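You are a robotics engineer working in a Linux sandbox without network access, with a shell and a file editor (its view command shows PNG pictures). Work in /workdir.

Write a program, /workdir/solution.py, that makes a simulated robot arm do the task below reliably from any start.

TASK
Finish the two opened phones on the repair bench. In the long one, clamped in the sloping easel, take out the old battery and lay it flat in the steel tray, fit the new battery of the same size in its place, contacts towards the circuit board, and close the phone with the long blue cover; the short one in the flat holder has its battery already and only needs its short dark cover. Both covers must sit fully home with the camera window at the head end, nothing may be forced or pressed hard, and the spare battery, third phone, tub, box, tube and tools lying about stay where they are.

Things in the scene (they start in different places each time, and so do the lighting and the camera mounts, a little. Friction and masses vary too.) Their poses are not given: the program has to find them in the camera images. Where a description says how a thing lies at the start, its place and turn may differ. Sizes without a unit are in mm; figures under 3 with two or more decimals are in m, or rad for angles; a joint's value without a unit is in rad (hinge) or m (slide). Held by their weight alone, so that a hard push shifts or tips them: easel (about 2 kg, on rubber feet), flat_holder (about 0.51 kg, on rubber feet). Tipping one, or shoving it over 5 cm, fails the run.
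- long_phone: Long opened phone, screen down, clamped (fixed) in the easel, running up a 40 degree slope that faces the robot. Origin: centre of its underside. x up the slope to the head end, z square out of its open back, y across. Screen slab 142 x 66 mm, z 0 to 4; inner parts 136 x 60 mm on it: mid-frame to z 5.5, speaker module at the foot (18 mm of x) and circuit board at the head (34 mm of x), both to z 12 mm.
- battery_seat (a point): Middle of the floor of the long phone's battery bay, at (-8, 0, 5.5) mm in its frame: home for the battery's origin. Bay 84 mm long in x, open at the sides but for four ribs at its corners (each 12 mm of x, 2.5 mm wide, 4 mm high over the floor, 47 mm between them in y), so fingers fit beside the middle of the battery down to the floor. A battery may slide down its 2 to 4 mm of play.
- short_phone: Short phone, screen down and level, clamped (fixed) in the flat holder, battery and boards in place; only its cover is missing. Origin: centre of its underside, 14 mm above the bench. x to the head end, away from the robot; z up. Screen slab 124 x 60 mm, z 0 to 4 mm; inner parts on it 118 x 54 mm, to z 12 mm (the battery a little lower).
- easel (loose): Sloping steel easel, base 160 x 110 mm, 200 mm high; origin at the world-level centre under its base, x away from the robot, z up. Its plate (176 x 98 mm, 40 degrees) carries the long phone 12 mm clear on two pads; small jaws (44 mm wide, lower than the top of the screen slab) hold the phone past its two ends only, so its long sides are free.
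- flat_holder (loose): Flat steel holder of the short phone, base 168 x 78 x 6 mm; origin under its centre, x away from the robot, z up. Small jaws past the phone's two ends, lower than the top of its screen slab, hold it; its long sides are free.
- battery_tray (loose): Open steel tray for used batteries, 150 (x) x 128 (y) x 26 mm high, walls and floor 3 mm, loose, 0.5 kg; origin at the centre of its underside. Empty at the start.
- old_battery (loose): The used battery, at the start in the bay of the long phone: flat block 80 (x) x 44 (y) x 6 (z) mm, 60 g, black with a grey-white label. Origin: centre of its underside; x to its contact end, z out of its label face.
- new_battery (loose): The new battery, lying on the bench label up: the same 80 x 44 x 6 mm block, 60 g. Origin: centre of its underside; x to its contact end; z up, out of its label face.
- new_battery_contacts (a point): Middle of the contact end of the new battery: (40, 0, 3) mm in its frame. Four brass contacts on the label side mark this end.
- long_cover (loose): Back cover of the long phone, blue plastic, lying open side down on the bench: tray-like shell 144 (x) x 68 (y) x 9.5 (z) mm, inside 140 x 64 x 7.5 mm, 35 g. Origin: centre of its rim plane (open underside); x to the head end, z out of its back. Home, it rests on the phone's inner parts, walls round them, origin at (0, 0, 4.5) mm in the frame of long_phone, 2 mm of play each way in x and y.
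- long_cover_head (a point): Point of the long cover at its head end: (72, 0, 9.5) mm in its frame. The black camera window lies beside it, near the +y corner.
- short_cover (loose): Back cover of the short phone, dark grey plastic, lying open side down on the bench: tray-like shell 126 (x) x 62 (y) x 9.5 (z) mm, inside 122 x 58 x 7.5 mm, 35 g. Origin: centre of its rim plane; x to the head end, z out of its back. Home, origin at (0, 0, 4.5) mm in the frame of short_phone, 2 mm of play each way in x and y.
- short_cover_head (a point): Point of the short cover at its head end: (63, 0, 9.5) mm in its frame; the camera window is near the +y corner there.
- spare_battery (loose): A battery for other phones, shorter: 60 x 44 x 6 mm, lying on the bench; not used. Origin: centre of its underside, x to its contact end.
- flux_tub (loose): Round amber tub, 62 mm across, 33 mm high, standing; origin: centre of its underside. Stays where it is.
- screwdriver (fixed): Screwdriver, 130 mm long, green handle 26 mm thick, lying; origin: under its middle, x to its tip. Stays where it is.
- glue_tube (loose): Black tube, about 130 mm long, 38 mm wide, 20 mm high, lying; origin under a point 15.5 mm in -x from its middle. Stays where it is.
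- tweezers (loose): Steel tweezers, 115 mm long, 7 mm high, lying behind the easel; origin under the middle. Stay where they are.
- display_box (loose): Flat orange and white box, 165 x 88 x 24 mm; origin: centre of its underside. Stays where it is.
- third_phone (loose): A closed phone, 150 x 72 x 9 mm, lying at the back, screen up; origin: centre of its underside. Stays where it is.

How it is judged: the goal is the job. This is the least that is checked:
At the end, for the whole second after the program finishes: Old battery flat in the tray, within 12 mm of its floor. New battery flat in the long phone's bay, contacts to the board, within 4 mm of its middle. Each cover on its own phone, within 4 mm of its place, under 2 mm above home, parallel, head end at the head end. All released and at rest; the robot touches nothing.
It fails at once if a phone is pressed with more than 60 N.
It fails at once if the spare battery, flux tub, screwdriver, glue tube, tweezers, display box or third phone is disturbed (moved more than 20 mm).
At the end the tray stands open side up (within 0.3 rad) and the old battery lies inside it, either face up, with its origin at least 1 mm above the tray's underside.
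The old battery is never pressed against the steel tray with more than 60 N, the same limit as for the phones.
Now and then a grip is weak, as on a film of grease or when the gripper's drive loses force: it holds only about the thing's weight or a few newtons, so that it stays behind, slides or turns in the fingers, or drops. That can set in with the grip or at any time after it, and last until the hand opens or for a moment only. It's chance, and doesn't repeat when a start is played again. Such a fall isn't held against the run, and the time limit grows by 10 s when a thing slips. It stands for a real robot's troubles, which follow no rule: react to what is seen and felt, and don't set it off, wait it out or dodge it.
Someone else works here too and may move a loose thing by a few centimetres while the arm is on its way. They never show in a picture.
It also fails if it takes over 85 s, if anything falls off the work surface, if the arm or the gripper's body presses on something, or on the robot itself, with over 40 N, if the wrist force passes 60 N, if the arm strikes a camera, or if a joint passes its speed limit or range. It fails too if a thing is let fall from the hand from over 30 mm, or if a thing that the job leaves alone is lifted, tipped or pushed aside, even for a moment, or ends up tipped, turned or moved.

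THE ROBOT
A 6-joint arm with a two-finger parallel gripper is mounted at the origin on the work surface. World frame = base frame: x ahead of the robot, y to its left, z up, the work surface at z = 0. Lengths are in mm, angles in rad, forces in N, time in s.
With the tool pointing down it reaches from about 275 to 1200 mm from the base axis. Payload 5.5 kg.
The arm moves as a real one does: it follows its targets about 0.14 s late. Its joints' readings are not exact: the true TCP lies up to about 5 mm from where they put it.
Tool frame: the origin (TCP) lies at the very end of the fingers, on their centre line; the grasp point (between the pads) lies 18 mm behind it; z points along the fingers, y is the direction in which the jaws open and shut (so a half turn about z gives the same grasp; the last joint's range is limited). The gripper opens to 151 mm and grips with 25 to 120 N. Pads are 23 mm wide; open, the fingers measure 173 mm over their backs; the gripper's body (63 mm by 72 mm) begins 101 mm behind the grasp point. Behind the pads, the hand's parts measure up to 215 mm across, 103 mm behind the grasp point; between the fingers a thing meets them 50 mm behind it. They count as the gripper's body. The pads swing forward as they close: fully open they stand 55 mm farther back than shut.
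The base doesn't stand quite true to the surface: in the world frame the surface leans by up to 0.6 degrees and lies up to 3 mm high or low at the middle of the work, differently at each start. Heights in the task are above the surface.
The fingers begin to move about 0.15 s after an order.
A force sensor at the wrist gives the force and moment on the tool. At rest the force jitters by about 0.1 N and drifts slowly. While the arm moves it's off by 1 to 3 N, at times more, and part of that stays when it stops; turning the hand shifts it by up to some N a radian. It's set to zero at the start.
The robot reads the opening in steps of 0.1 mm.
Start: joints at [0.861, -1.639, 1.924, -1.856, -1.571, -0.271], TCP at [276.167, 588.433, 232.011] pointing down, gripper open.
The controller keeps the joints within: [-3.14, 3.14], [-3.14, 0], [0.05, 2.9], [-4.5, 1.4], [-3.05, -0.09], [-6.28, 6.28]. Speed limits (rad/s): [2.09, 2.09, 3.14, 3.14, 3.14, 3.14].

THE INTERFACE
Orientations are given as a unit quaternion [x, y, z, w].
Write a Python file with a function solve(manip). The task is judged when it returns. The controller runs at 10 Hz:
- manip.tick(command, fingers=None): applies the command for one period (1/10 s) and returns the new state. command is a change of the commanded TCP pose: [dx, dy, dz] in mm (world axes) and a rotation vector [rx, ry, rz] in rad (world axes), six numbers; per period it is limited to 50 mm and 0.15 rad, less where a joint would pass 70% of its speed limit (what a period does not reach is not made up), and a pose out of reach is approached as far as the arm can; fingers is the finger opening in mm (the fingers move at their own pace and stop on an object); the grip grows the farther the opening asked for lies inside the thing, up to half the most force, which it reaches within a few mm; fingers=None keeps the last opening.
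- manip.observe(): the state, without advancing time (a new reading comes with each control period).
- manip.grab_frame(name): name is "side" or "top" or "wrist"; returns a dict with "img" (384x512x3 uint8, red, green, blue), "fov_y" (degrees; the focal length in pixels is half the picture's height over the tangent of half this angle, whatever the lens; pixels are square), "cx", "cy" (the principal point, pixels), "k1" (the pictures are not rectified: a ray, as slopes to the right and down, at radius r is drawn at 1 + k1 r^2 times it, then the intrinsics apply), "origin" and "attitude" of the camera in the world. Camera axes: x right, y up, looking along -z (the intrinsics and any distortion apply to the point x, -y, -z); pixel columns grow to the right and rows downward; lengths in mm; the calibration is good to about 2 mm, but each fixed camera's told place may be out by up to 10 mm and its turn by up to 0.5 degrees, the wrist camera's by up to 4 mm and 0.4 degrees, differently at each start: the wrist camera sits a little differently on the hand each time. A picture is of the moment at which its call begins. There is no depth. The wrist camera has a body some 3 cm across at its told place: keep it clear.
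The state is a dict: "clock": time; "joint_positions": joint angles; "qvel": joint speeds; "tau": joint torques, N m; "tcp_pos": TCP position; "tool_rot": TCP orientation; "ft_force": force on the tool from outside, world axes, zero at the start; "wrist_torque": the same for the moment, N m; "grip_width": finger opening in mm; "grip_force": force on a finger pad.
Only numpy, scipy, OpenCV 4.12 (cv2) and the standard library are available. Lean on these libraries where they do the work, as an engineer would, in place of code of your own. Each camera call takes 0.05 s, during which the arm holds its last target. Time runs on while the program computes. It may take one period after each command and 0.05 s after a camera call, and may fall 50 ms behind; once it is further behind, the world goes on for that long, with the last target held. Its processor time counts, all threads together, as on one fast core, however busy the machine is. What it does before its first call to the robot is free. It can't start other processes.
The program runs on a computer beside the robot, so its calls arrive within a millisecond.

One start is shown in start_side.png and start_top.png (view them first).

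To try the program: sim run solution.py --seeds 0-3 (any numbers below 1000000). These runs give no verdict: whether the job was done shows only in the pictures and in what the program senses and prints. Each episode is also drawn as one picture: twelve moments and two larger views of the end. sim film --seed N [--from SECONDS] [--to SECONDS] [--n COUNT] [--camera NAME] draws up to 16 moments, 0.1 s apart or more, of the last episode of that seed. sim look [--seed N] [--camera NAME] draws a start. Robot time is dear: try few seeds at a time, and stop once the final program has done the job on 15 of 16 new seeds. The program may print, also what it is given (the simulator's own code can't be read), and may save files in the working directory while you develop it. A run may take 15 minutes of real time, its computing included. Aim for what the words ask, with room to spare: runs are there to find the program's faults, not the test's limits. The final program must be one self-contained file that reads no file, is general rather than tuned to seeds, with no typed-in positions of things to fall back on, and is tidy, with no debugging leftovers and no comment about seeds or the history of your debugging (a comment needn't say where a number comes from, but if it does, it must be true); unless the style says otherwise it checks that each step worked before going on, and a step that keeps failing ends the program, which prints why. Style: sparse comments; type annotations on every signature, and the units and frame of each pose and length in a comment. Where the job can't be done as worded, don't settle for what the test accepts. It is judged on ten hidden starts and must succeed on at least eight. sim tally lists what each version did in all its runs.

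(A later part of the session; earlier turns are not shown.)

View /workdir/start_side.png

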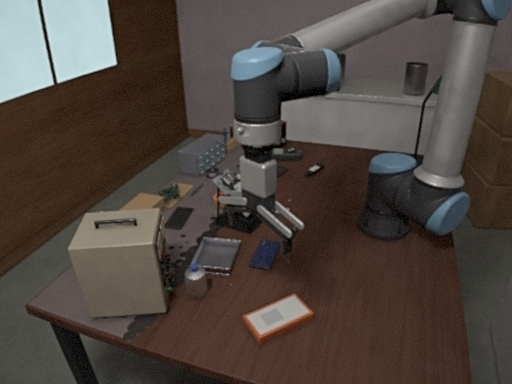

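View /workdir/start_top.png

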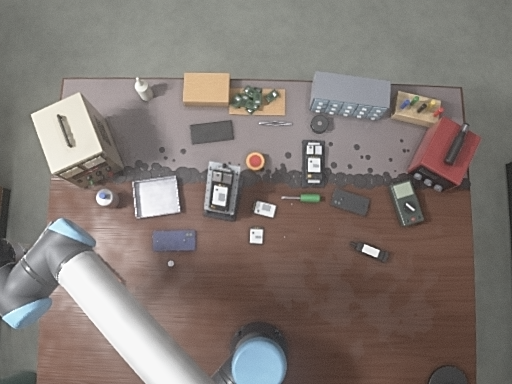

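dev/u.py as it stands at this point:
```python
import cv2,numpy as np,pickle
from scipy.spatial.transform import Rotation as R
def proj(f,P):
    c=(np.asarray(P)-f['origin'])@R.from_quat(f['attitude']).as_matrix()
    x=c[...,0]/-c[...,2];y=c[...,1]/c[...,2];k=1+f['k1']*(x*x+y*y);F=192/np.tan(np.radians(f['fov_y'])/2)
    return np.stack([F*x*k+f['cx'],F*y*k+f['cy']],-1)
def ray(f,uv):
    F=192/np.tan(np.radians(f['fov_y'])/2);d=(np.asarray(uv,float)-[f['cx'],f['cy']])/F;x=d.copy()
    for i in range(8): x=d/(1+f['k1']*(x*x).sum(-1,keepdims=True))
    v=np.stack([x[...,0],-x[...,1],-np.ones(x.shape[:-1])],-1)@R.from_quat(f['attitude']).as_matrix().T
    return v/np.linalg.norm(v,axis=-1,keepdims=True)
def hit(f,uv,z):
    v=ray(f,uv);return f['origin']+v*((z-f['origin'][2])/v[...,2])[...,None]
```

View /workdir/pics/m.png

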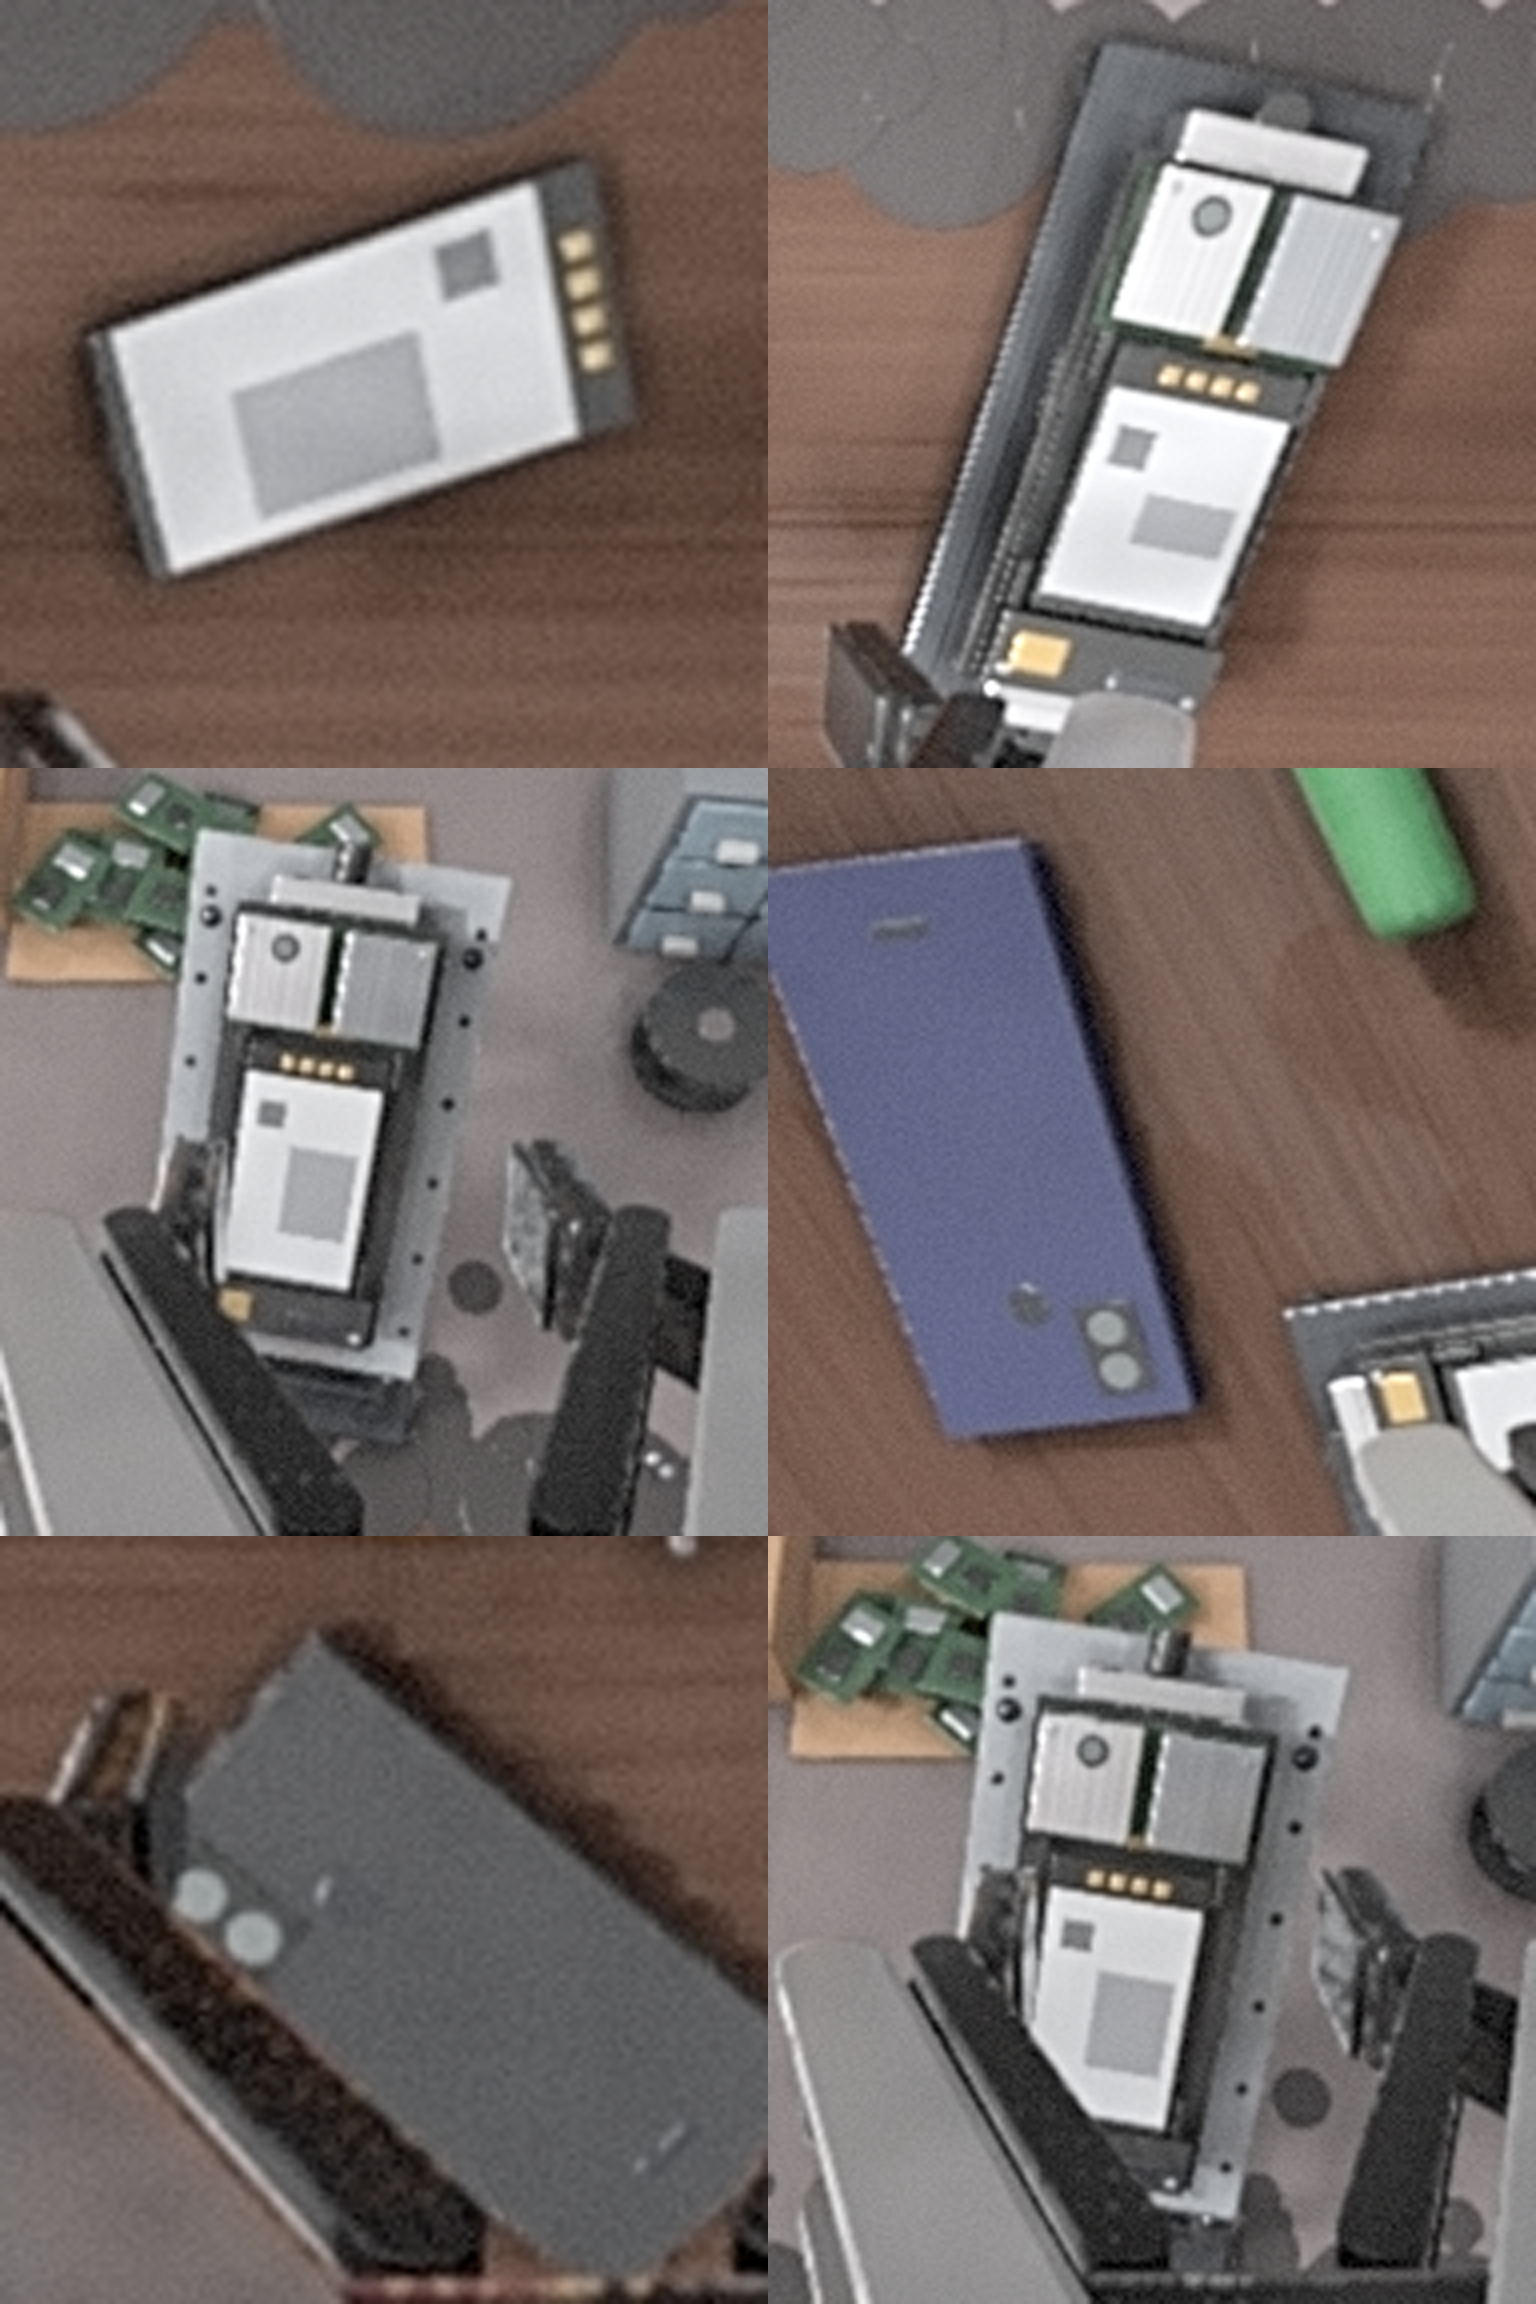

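```bash
cd /workdir; cat > dev/a1.py <<'E'
from u import *
t,o,s=pickle.load(open('data/s0.pkl','rb'))
F=[f for f,_ in o]
def tri(obs):
    A=0;b=0
    for i,uv in obs:
        v=ray(F[i],uv);M=np.eye(3)-np.outer(v,v);A=A+M;b=b+M@F[i]['origin']
    return np.linalg.solve(A,b)
print('bat',hit(F[2],[[330+350/6,80+370/6],[330+585/6,80+300/6]],6))
print('short',hit(F[4],[[310+(1160-768)/4,40+490/4],[310+(1230-768)/4,40+345/4]],12))
print('lcov',hit(F[7],[[352,225]],9),hit(F[6],[[180/4,50+(1150-768)/4]],9))
print('scov',hit(F[7],[[140,215]],9))
print('tray',hit(F[0],[[314,107]],20))
print('lens',tri([(8,[180+285/4,100+(947-768)/4]),(9,[170+(1093-768)/4,110+(1751-1536)/4])]))
print('qr',tri([(8,[180+272/4,100+(1113-768)/4]),(9,[170+(1077-768)/4,110+(1935-1536)/4]),(7,[242,13])]))
print('gold',tri([(8,[180+237/4,100+(1305-768)/4]),(3,[345,116]),(7,[234,69])]))
E
python3 dev/a1.py
```

```text
bat [[508.83776353  55.27463215   6.        ]
 [519.74802147  20.15472725   6.        ]]
short [[ 489.79830642 -333.48844307   12.        ]
 [ 523.79125643 -343.83572146   12.        ]]
lcov [[ 383.85708667 -188.54306482    9.        ]] [[ 371.05434346 -208.15364537    9.        ]]
scov [[402.57193124 180.90047565   9.        ]]
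tray [[627.60236478 343.13521481  20.        ]]
lens [713.19220571 -13.42569873 189.38400641]
qr [676.84354448  -7.57029751 150.64291358]
gold [628.23761297   4.54576024 107.3463884 ]
```

```bash
cd /workdir; cat > dev/p2.py <<'E'
import numpy as np, pickle
from scipy.spatial.transform import Rotation as R
def down(yaw,tilt=0,spin=0):
    return R.from_euler('z',yaw)*R.from_euler('y',-tilt)*R.from_euler('z',spin)*R.from_euler('x',np.pi)
def solve(m):
    s=m.observe(); P=np.array(s['tcp_pos']); Q=R.from_quat(s['tool_rot']); out=[]
    def go(p,q,w=None,tag=None):
        nonlocal P,Q
        d=np.array(p)-P; r=(q*Q.inv()).as_rotvec()
        n=int(max(np.linalg.norm(d)/40,np.linalg.norm(r)/.14))+1
        for i in range(n): m.tick([*(d/n),*(r/n)],w)
        P=np.array(p,float);Q=q
        if tag:
            for i in range(6): s=m.tick([0]*6)
            out.append((tag,m.grab_frame('wrist'),s))
    def view(tag,c,q,h,back=75,side=0,w=None):
        go(np.array(c)+q.apply([-back,side,-h]),q,w,tag)
    c=[402,181,0]
    go([380,300,120],down(1),60)
    for y in (2.5,1.2,0,-1.2): view('scov',c,down(y),50)
    c=[509,55,0]
    for y,h in ((-1.2,30),(0,20),(1.2,50)): view('bat',c,down(y),h)
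    c=[378,-198,0]
    go([380,0,80],down(1.2))
    for y in (1.2,0,-1.6): view('lcov',c,down(y),50)
    c=[495,-335,20]
    for y,h,b in ((-1.6,40,75),(-.3,20,75),(-.3,15,0),(1.2,40,75)): view('short',c,down(y),h,b)
    go([500,-200,250],down(0))
    c=[678,-30,150]
    for sp,h,b,sd in ((0,50,75,0),(.9,50,75,0),(-.9,50,75,0),(0,30,75,40),(0,30,75,-40),(0,25,0,0)): view('long',c,down(-.13,.7,sp),h,b,sd)
    go([500,0,220],down(0))
    # touch tests on bare bench
    go([400,0,15],down(0),0)
    for w in (0,44,56,68,82):
        for i in range(6): s=m.tick([0]*6,w)
        f0=np.array(s['ft_force']);log=[]
        for i in range(60):
            s=m.tick([0,0,-.8,0,0,0]);P[2]-=.8
            f=s['ft_force'][2]-f0[2];log.append((round(P[2],1),round(s['tcp_pos'][2],2),round(f,1)))
            if f>3:break
        for i in range(4):
            s=m.tick([0]*6);log.append((round(P[2],1),round(s['tcp_pos'][2],2),round(s['ft_force'][2]-f0[2],1)))
        print(w,s['grip_width'],s['grip_force'],[tuple(map(float,l)) for l in log[-7:]])
        out.append(('touch',m.grab_frame('wrist'),s))
        go(P+[0,0,4],Q)
    pickle.dump(out,open('data/s1.pkl','wb'))
E
sim run dev/p2.py --seeds 0; python3 -c "
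import cv2,numpy as np,pickle
o=pickle.load(open('data/s1.pkl','rb'))
I=[f['img'][...,::-1] for _,f,_ in o];print(len(I))
cv2.imwrite('pics/m.png',np.vstack([np.hstack(I[k:k+4]) for k in range(0,24,4)]))
"
```

View /workdir/pics/m.png

```text
seed 0: stopped at 37.23 s: the force at the wrist passed 60 N (37.23 s)
  peaks (forces smoothed over 0.04 s; joint_speed as a share of its limit): {'wrist_N': 60.22, 'joint_speed': 0.68}
  printed:
    0 0.0 25.371602310187882 [(-2.6, 2.12, 0.4), (-3.4, 1.33, 0.2), (-4.2, 0.56, 10.1), (-4.2, 0.33, 40.5), (-4.2, 0.3, 48.3), (-4.2, 0.29, 50.2), (-4.2, 0.29, 50.6)]
seed 0 drawn, picture: /workdir/pics/film_3_0.png
1 run
Traceback (most recent call last):
  File "<string>", line 3, in <module>
    o=pickle.load(open('data/s1.pkl','rb'))
                  ~~~~^^^^^^^^^^^^^^^^^^^^
FileNotFoundError: [Errno 2] No such file or directory: 'data/s1.pkl'
```

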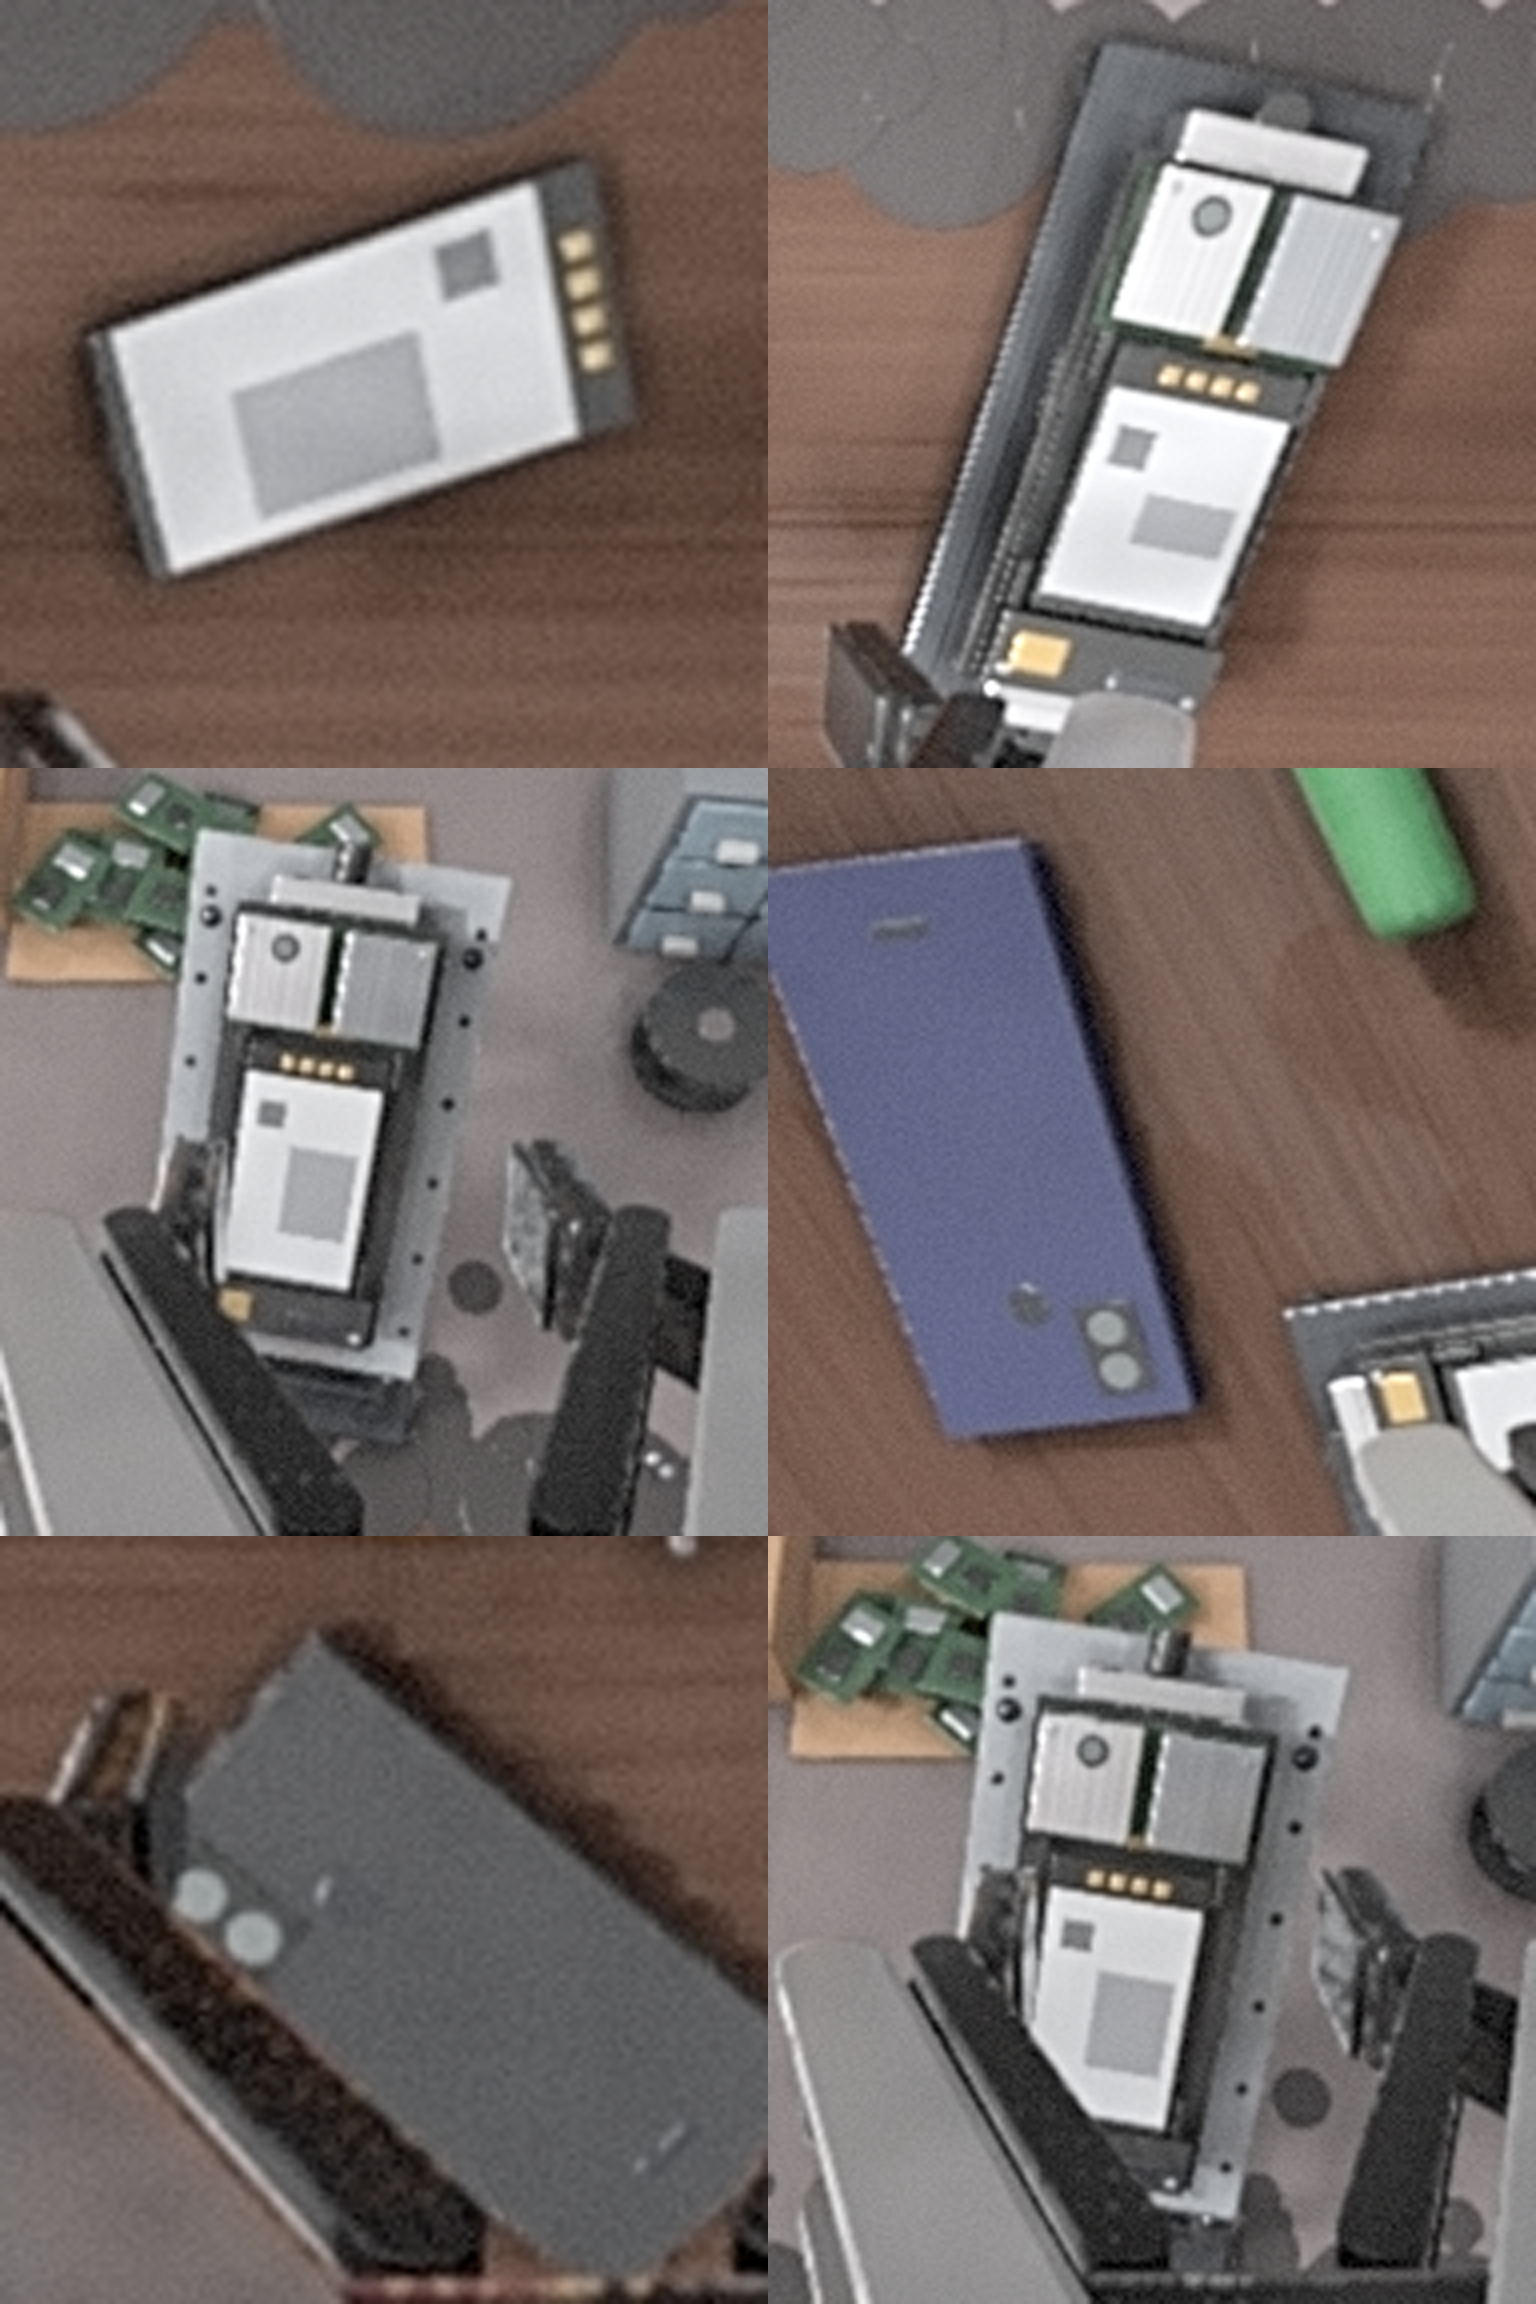

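```bash
cd /workdir; python3 - <<'E'
s=open('dev/p2.py').read()
i=s.index("    # touch tests")
s=s[:i]+'''    pickle.dump(out,open('data/s1.pkl','wb'))
    go([400,0,30],down(0),0)
    for i in range(6): s=m.tick([0]*6)
    P=np.array(s['tcp_pos']);go([400,0,3],Q)
    for w,dz in ((0,0),(44,0),(56,0),(68,0),(82,0)):
        for i in range(6): s=m.tick([0]*6,w)
        f0=np.array(s['ft_force']);log=[]
        for i in range(60):
            s=m.tick([0,0,-.4,0,0,0]);P[2]-=.4
            f=s['ft_force'][2]-f0[2];log.append((round(P[2],1),round(s['tcp_pos'][2],2),round(f,1)))
            if f>2:break
        for d in (2,-1,0,0):
            s=m.tick([0,0,d,0,0,0]);P[2]+=d;log.append((round(P[2],1),round(s['tcp_pos'][2],2),round(s['ft_force'][2]-f0[2],1)))
        print(w,s['grip_width'],s['grip_force'],[tuple(map(float,l)) for l in log[-7:]])
        out.append(('touch',m.grab_frame('wrist'),s))
        pickle.dump(out,open('data/s1.pkl','wb'))
'''
open('dev/p2.py','w').write(s)
E
sim run dev/p2.py --seeds 0; python3 -c "
import cv2,numpy as np,pickle
o=pickle.load(open('data/s1.pkl','rb'))
I=[f['img'][...,::-1] for _,f,_ in o];print(len(I))
cv2.imwrite('pics/m.png',np.vstack([np.hstack(I[k:k+4]) for k in range(0,24,4)]))
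"
```

View /workdir/pics/m.png

```text
seed 0: ran (43.65 s)
  peaks (forces smoothed over 0.04 s; joint_speed as a share of its limit): {'wrist_N': 19.39, 'joint_speed': 0.68}
  printed:
    0 0.0 0.0 [(1.0, 1.51, -0.3), (0.6, 1.11, -0.2), (0.2, 0.72, 2.8), (2.2, 0.77, 1.2), (1.2, 1.41, 0.1), (1.2, 1.34, -0.3), (1.2, 1.23, -0.3)]
    44 44.016 0.0 [(-2.0, -1.49, -0.2), (-2.4, -1.89, -0.0), (-2.8, -2.28, 2.3), (-0.8, -2.24, 1.5), (-1.8, -1.6, 0.3), (-1.8, -1.65, -0.1), (-1.8, -1.78, -0.1)]
    56 56.0 0.0 [(-4.2, -3.68, -0.2), (-4.6, -4.09, 0.0), (-5.0, -4.39, 11.5), (-3.0, -4.31, 6.9), (-4.0, -3.76, 0.1), (-4.0, -3.85, 0.1), (-4.0, -3.97, -0.0)]
    68 67.98400000000001 0.0 [(-6.8, -6.29, 0.1), (-7.2, -6.7, 0.7), (-7.6, -6.94, 15.3), (-5.6, -6.86, 9.7), (-6.6, -6.36, 0.5), (-6.6, -6.45, 0.1), (-6.6, -6.58, -0.0)]
    82 81.984 0.0 [(-10.2, -9.68, 0.0), (-10.6, -10.09, 0.1), (-11.0, -10.48, 2.8), (-9.0, -10.43, 1.5), (-10.0, -9.79, 0.1), (-10.0, -9.85, -0.3), (-10.0, -9.98, -0.2)]
seed 0 drawn, picture: /workdir/pics/film_4_0.png
1 run
25
```

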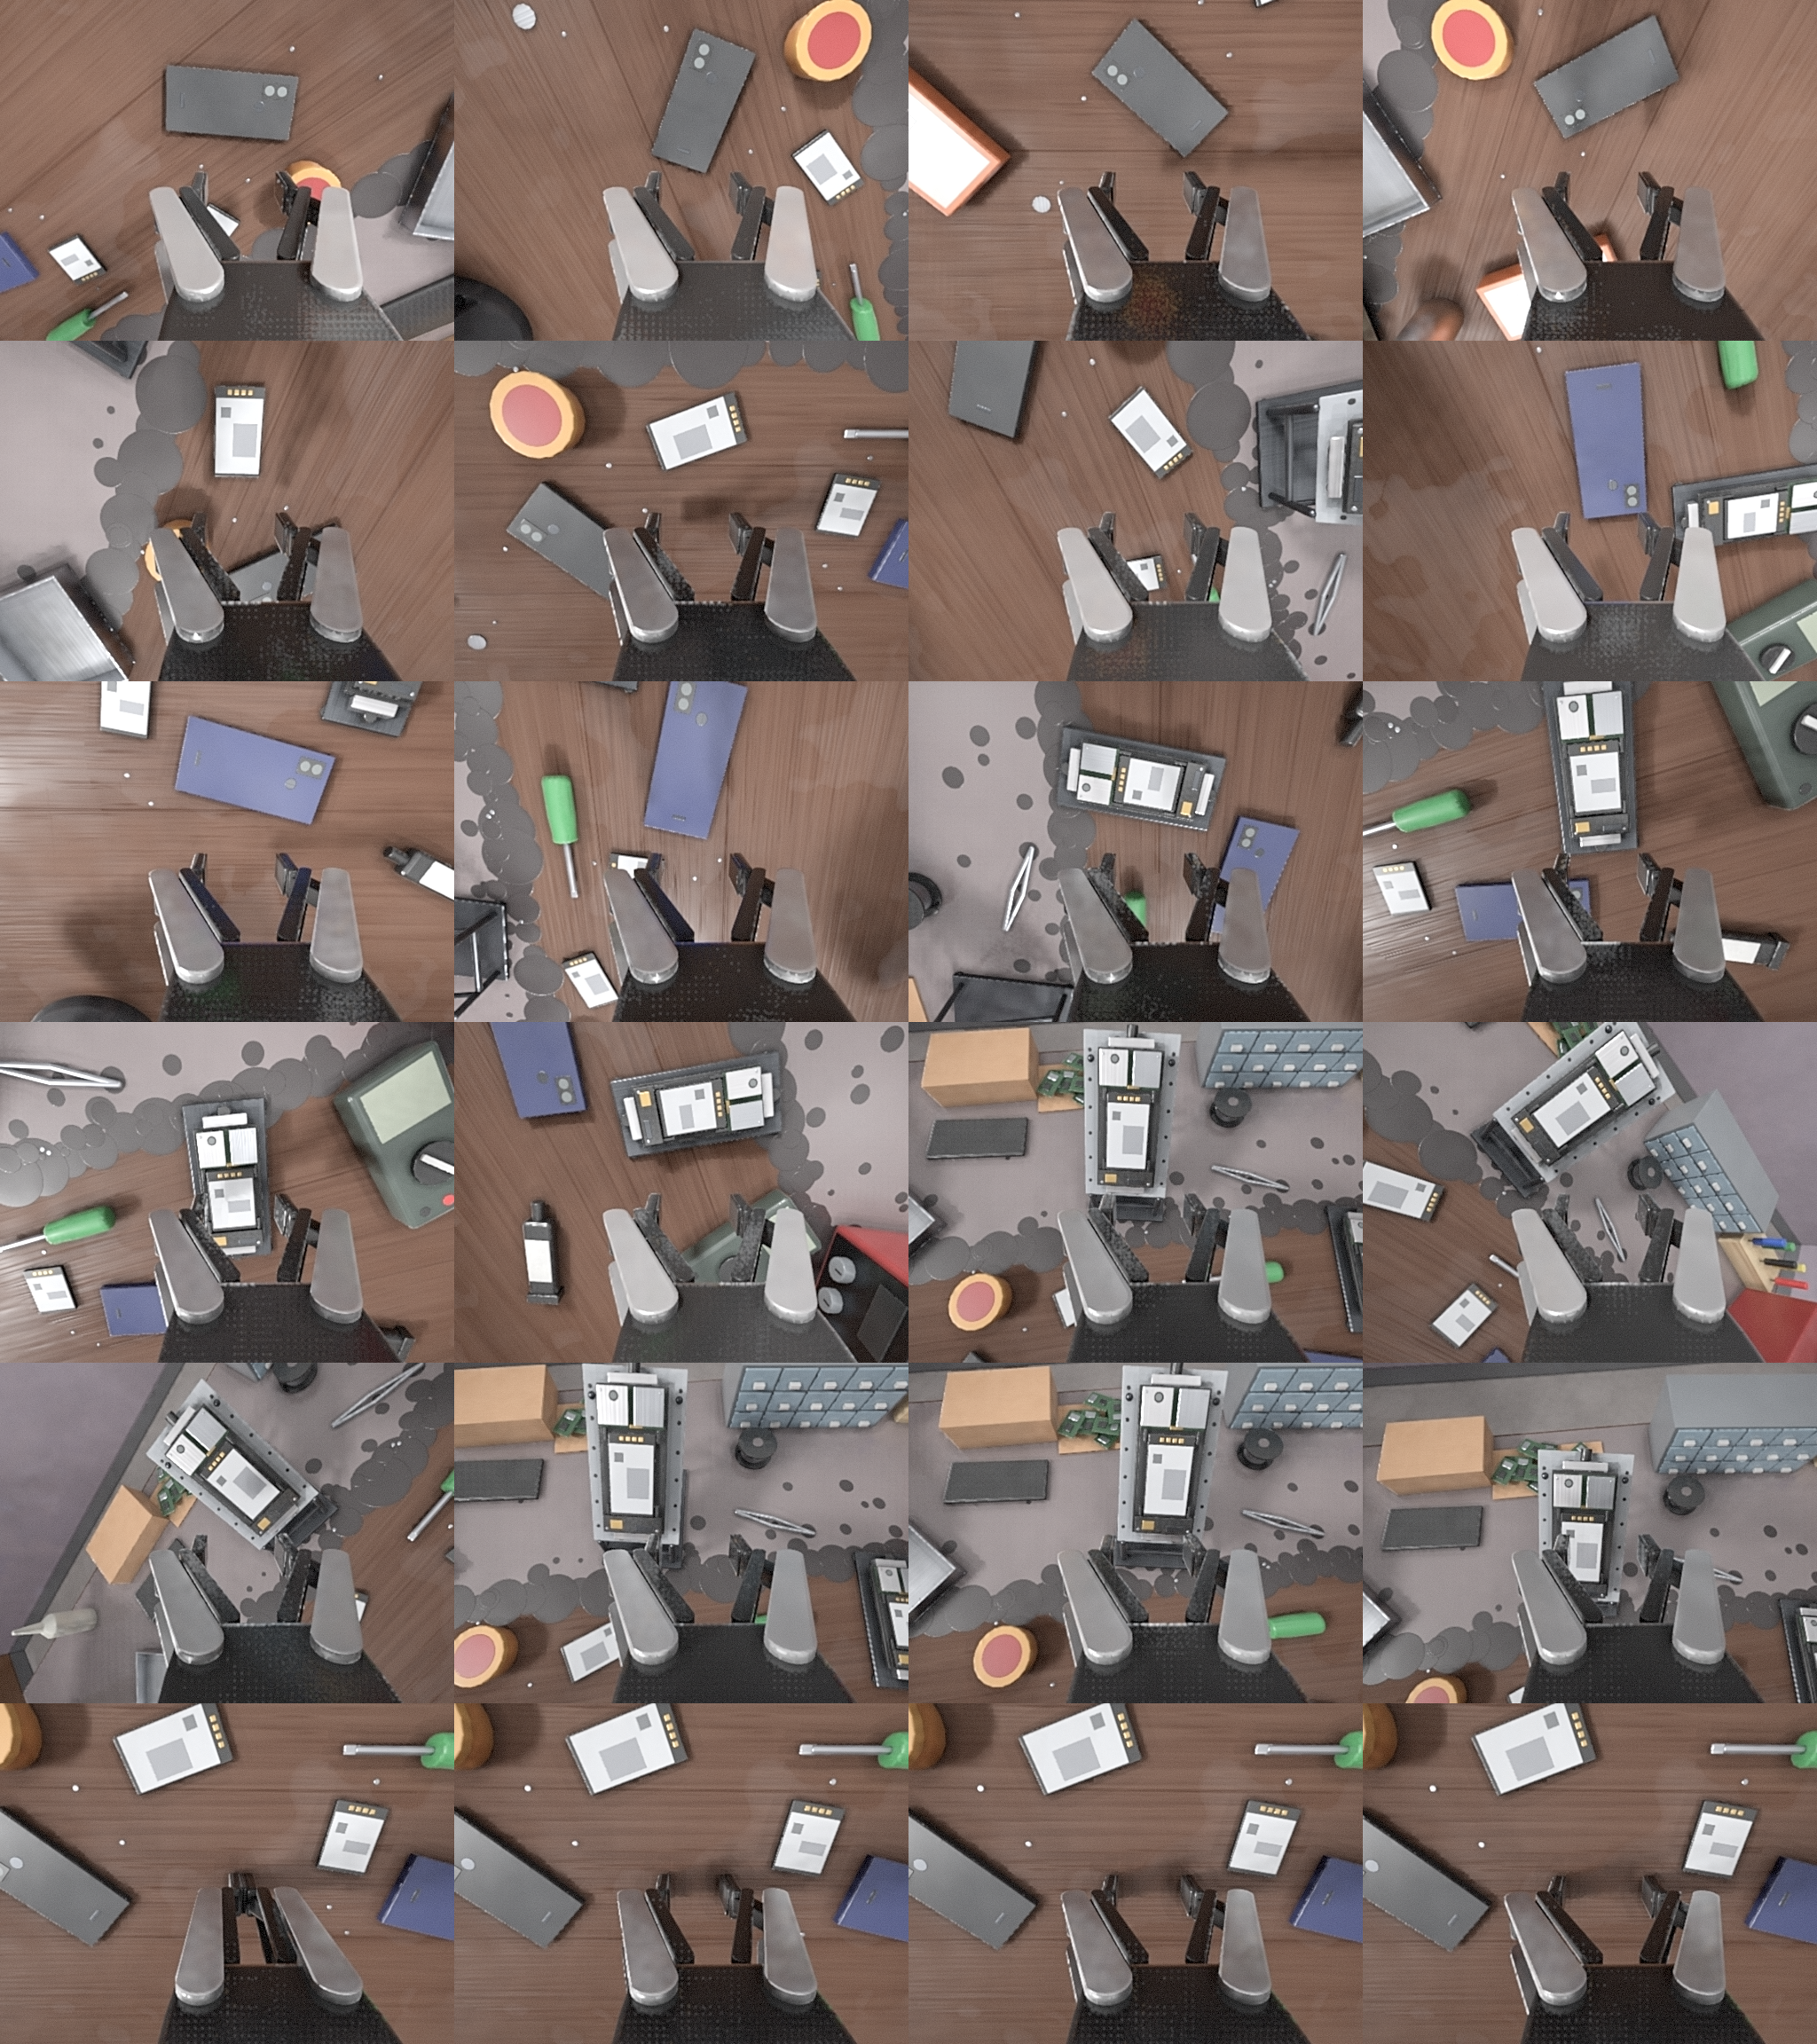

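```bash
cd /workdir; cat > dev/a2.py <<'E'
from u import *
o=pickle.load(open('data/s1.pkl','rb'))
k=2048/1817
def px(i,x,y): return [x*k-512*(i%4),y*k-384*(i//4)]
def pose(i,pts,obj):
    f=o[i][1];v=ray(f,[px(i,*p) for p in pts])@R.from_quat(f['attitude']).as_matrix()
    n=np.stack([v[:,0]/-v[:,2],v[:,1]/v[:,2]],1)
    ok,r,t=cv2.solvePnP(np.array(obj,float),n,np.eye(3),None,flags=cv2.SOLVEPNP_SQPNP)
    C=R.from_quat(f['attitude']).as_matrix()@np.diag([1,-1,-1])
    T=np.eye(4);T[:3,:3]=C@cv2.Rodrigues(r)[0];T[:3,3]=C@t[:,0]+f['origin'];return T
def flat(i,pts,z,zo):
    P=hit(o[i][1],[px(i,*p) for p in pts],z);d=P[0]+P[1]-P[2]-P[3]
    T=np.eye(4);T[:3,:3]=R.from_euler('z',np.arctan2(d[1],d[0])).as_matrix();T[:3,3]=P.mean(0)-[0,0,zo];return T
def ortho(i,T,z,L=90,W=45,s=6):
    X,Y=np.meshgrid(np.arange(-L*s,L*s+1)/s,-np.arange(-W*s,W*s+1)/s)
    P=np.stack([X,Y,X*0+z],-1)@T[:3,:3].T+T[:3,3]
    m=proj(o[i][1],P).astype(np.float32);im=cv2.remap(o[i][1]['img'][...,::-1],m,None,cv2.INTER_CUBIC)
    return im
def grid(im,L=90,W=45,s=6):
    im=im.copy()
    for x in range(-L,L+1,10):
        cv2.putText(im,str(x),((x+L)*s,12),0,.4,(0,255,0))
        for y in range(-40,41,10): cv2.circle(im,((x+L)*s,(W-y)*s),1,(0,0,255),-1)
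    return im
if __name__=='__main__':
  Ts={'bat':flat(4,[(217,386),(265,388),(261,477),(215,474)],6,6),
  'scov':flat(0,[(298,76),(289,140),(165,130),(167,66)],9.5,9.5),
  'lcov':flat(8,[(336,754),(313,823),(175,787),(189,716)],9.5,9.5),
  'short':flat(10,[(1085,741),(1076,800),(1195,818),(1205,760)],26,12)}
  T=np.eye(4);T[:3,:3]=(R.from_euler('z',-.13)*R.from_euler('y',-.698)).as_matrix();T[:3,3]=[686,-32,140];Ts['long']=T
  pickle.dump(Ts,open('data/T0.pkl','wb'))
  for n,T in Ts.items(): print(n,T[:3,3],np.arctan2(T[1,0],T[0,0]))
  I=[grid(ortho(i,Ts[n],z)) for i,n,z in ((4,'bat',6),(0,'scov',9.5),(8,'lcov',9.5),(11,'short',12),(14,'long',12),(17,'long',12))]
  cv2.imwrite('pics/m.png',np.vstack([np.hstack(I[k:k+2]) for k in (0,2,4)]))
E
python3 dev/a2.py
```

View /workdir/pics/m.png

```text
bat [ 5.09085646e+02  5.62796859e+01 -7.10542736e-15] -1.2174788446219789
scov [406.77605259 166.28769333   0.        ] 0.8525344141051877
lcov [ 378.54491569 -212.92060982    0.        ] -1.8131151269249584
short [ 502.13907006 -327.51374943   14.        ] -0.17782483923776327
long [686. -32. 140.] -0.13
```

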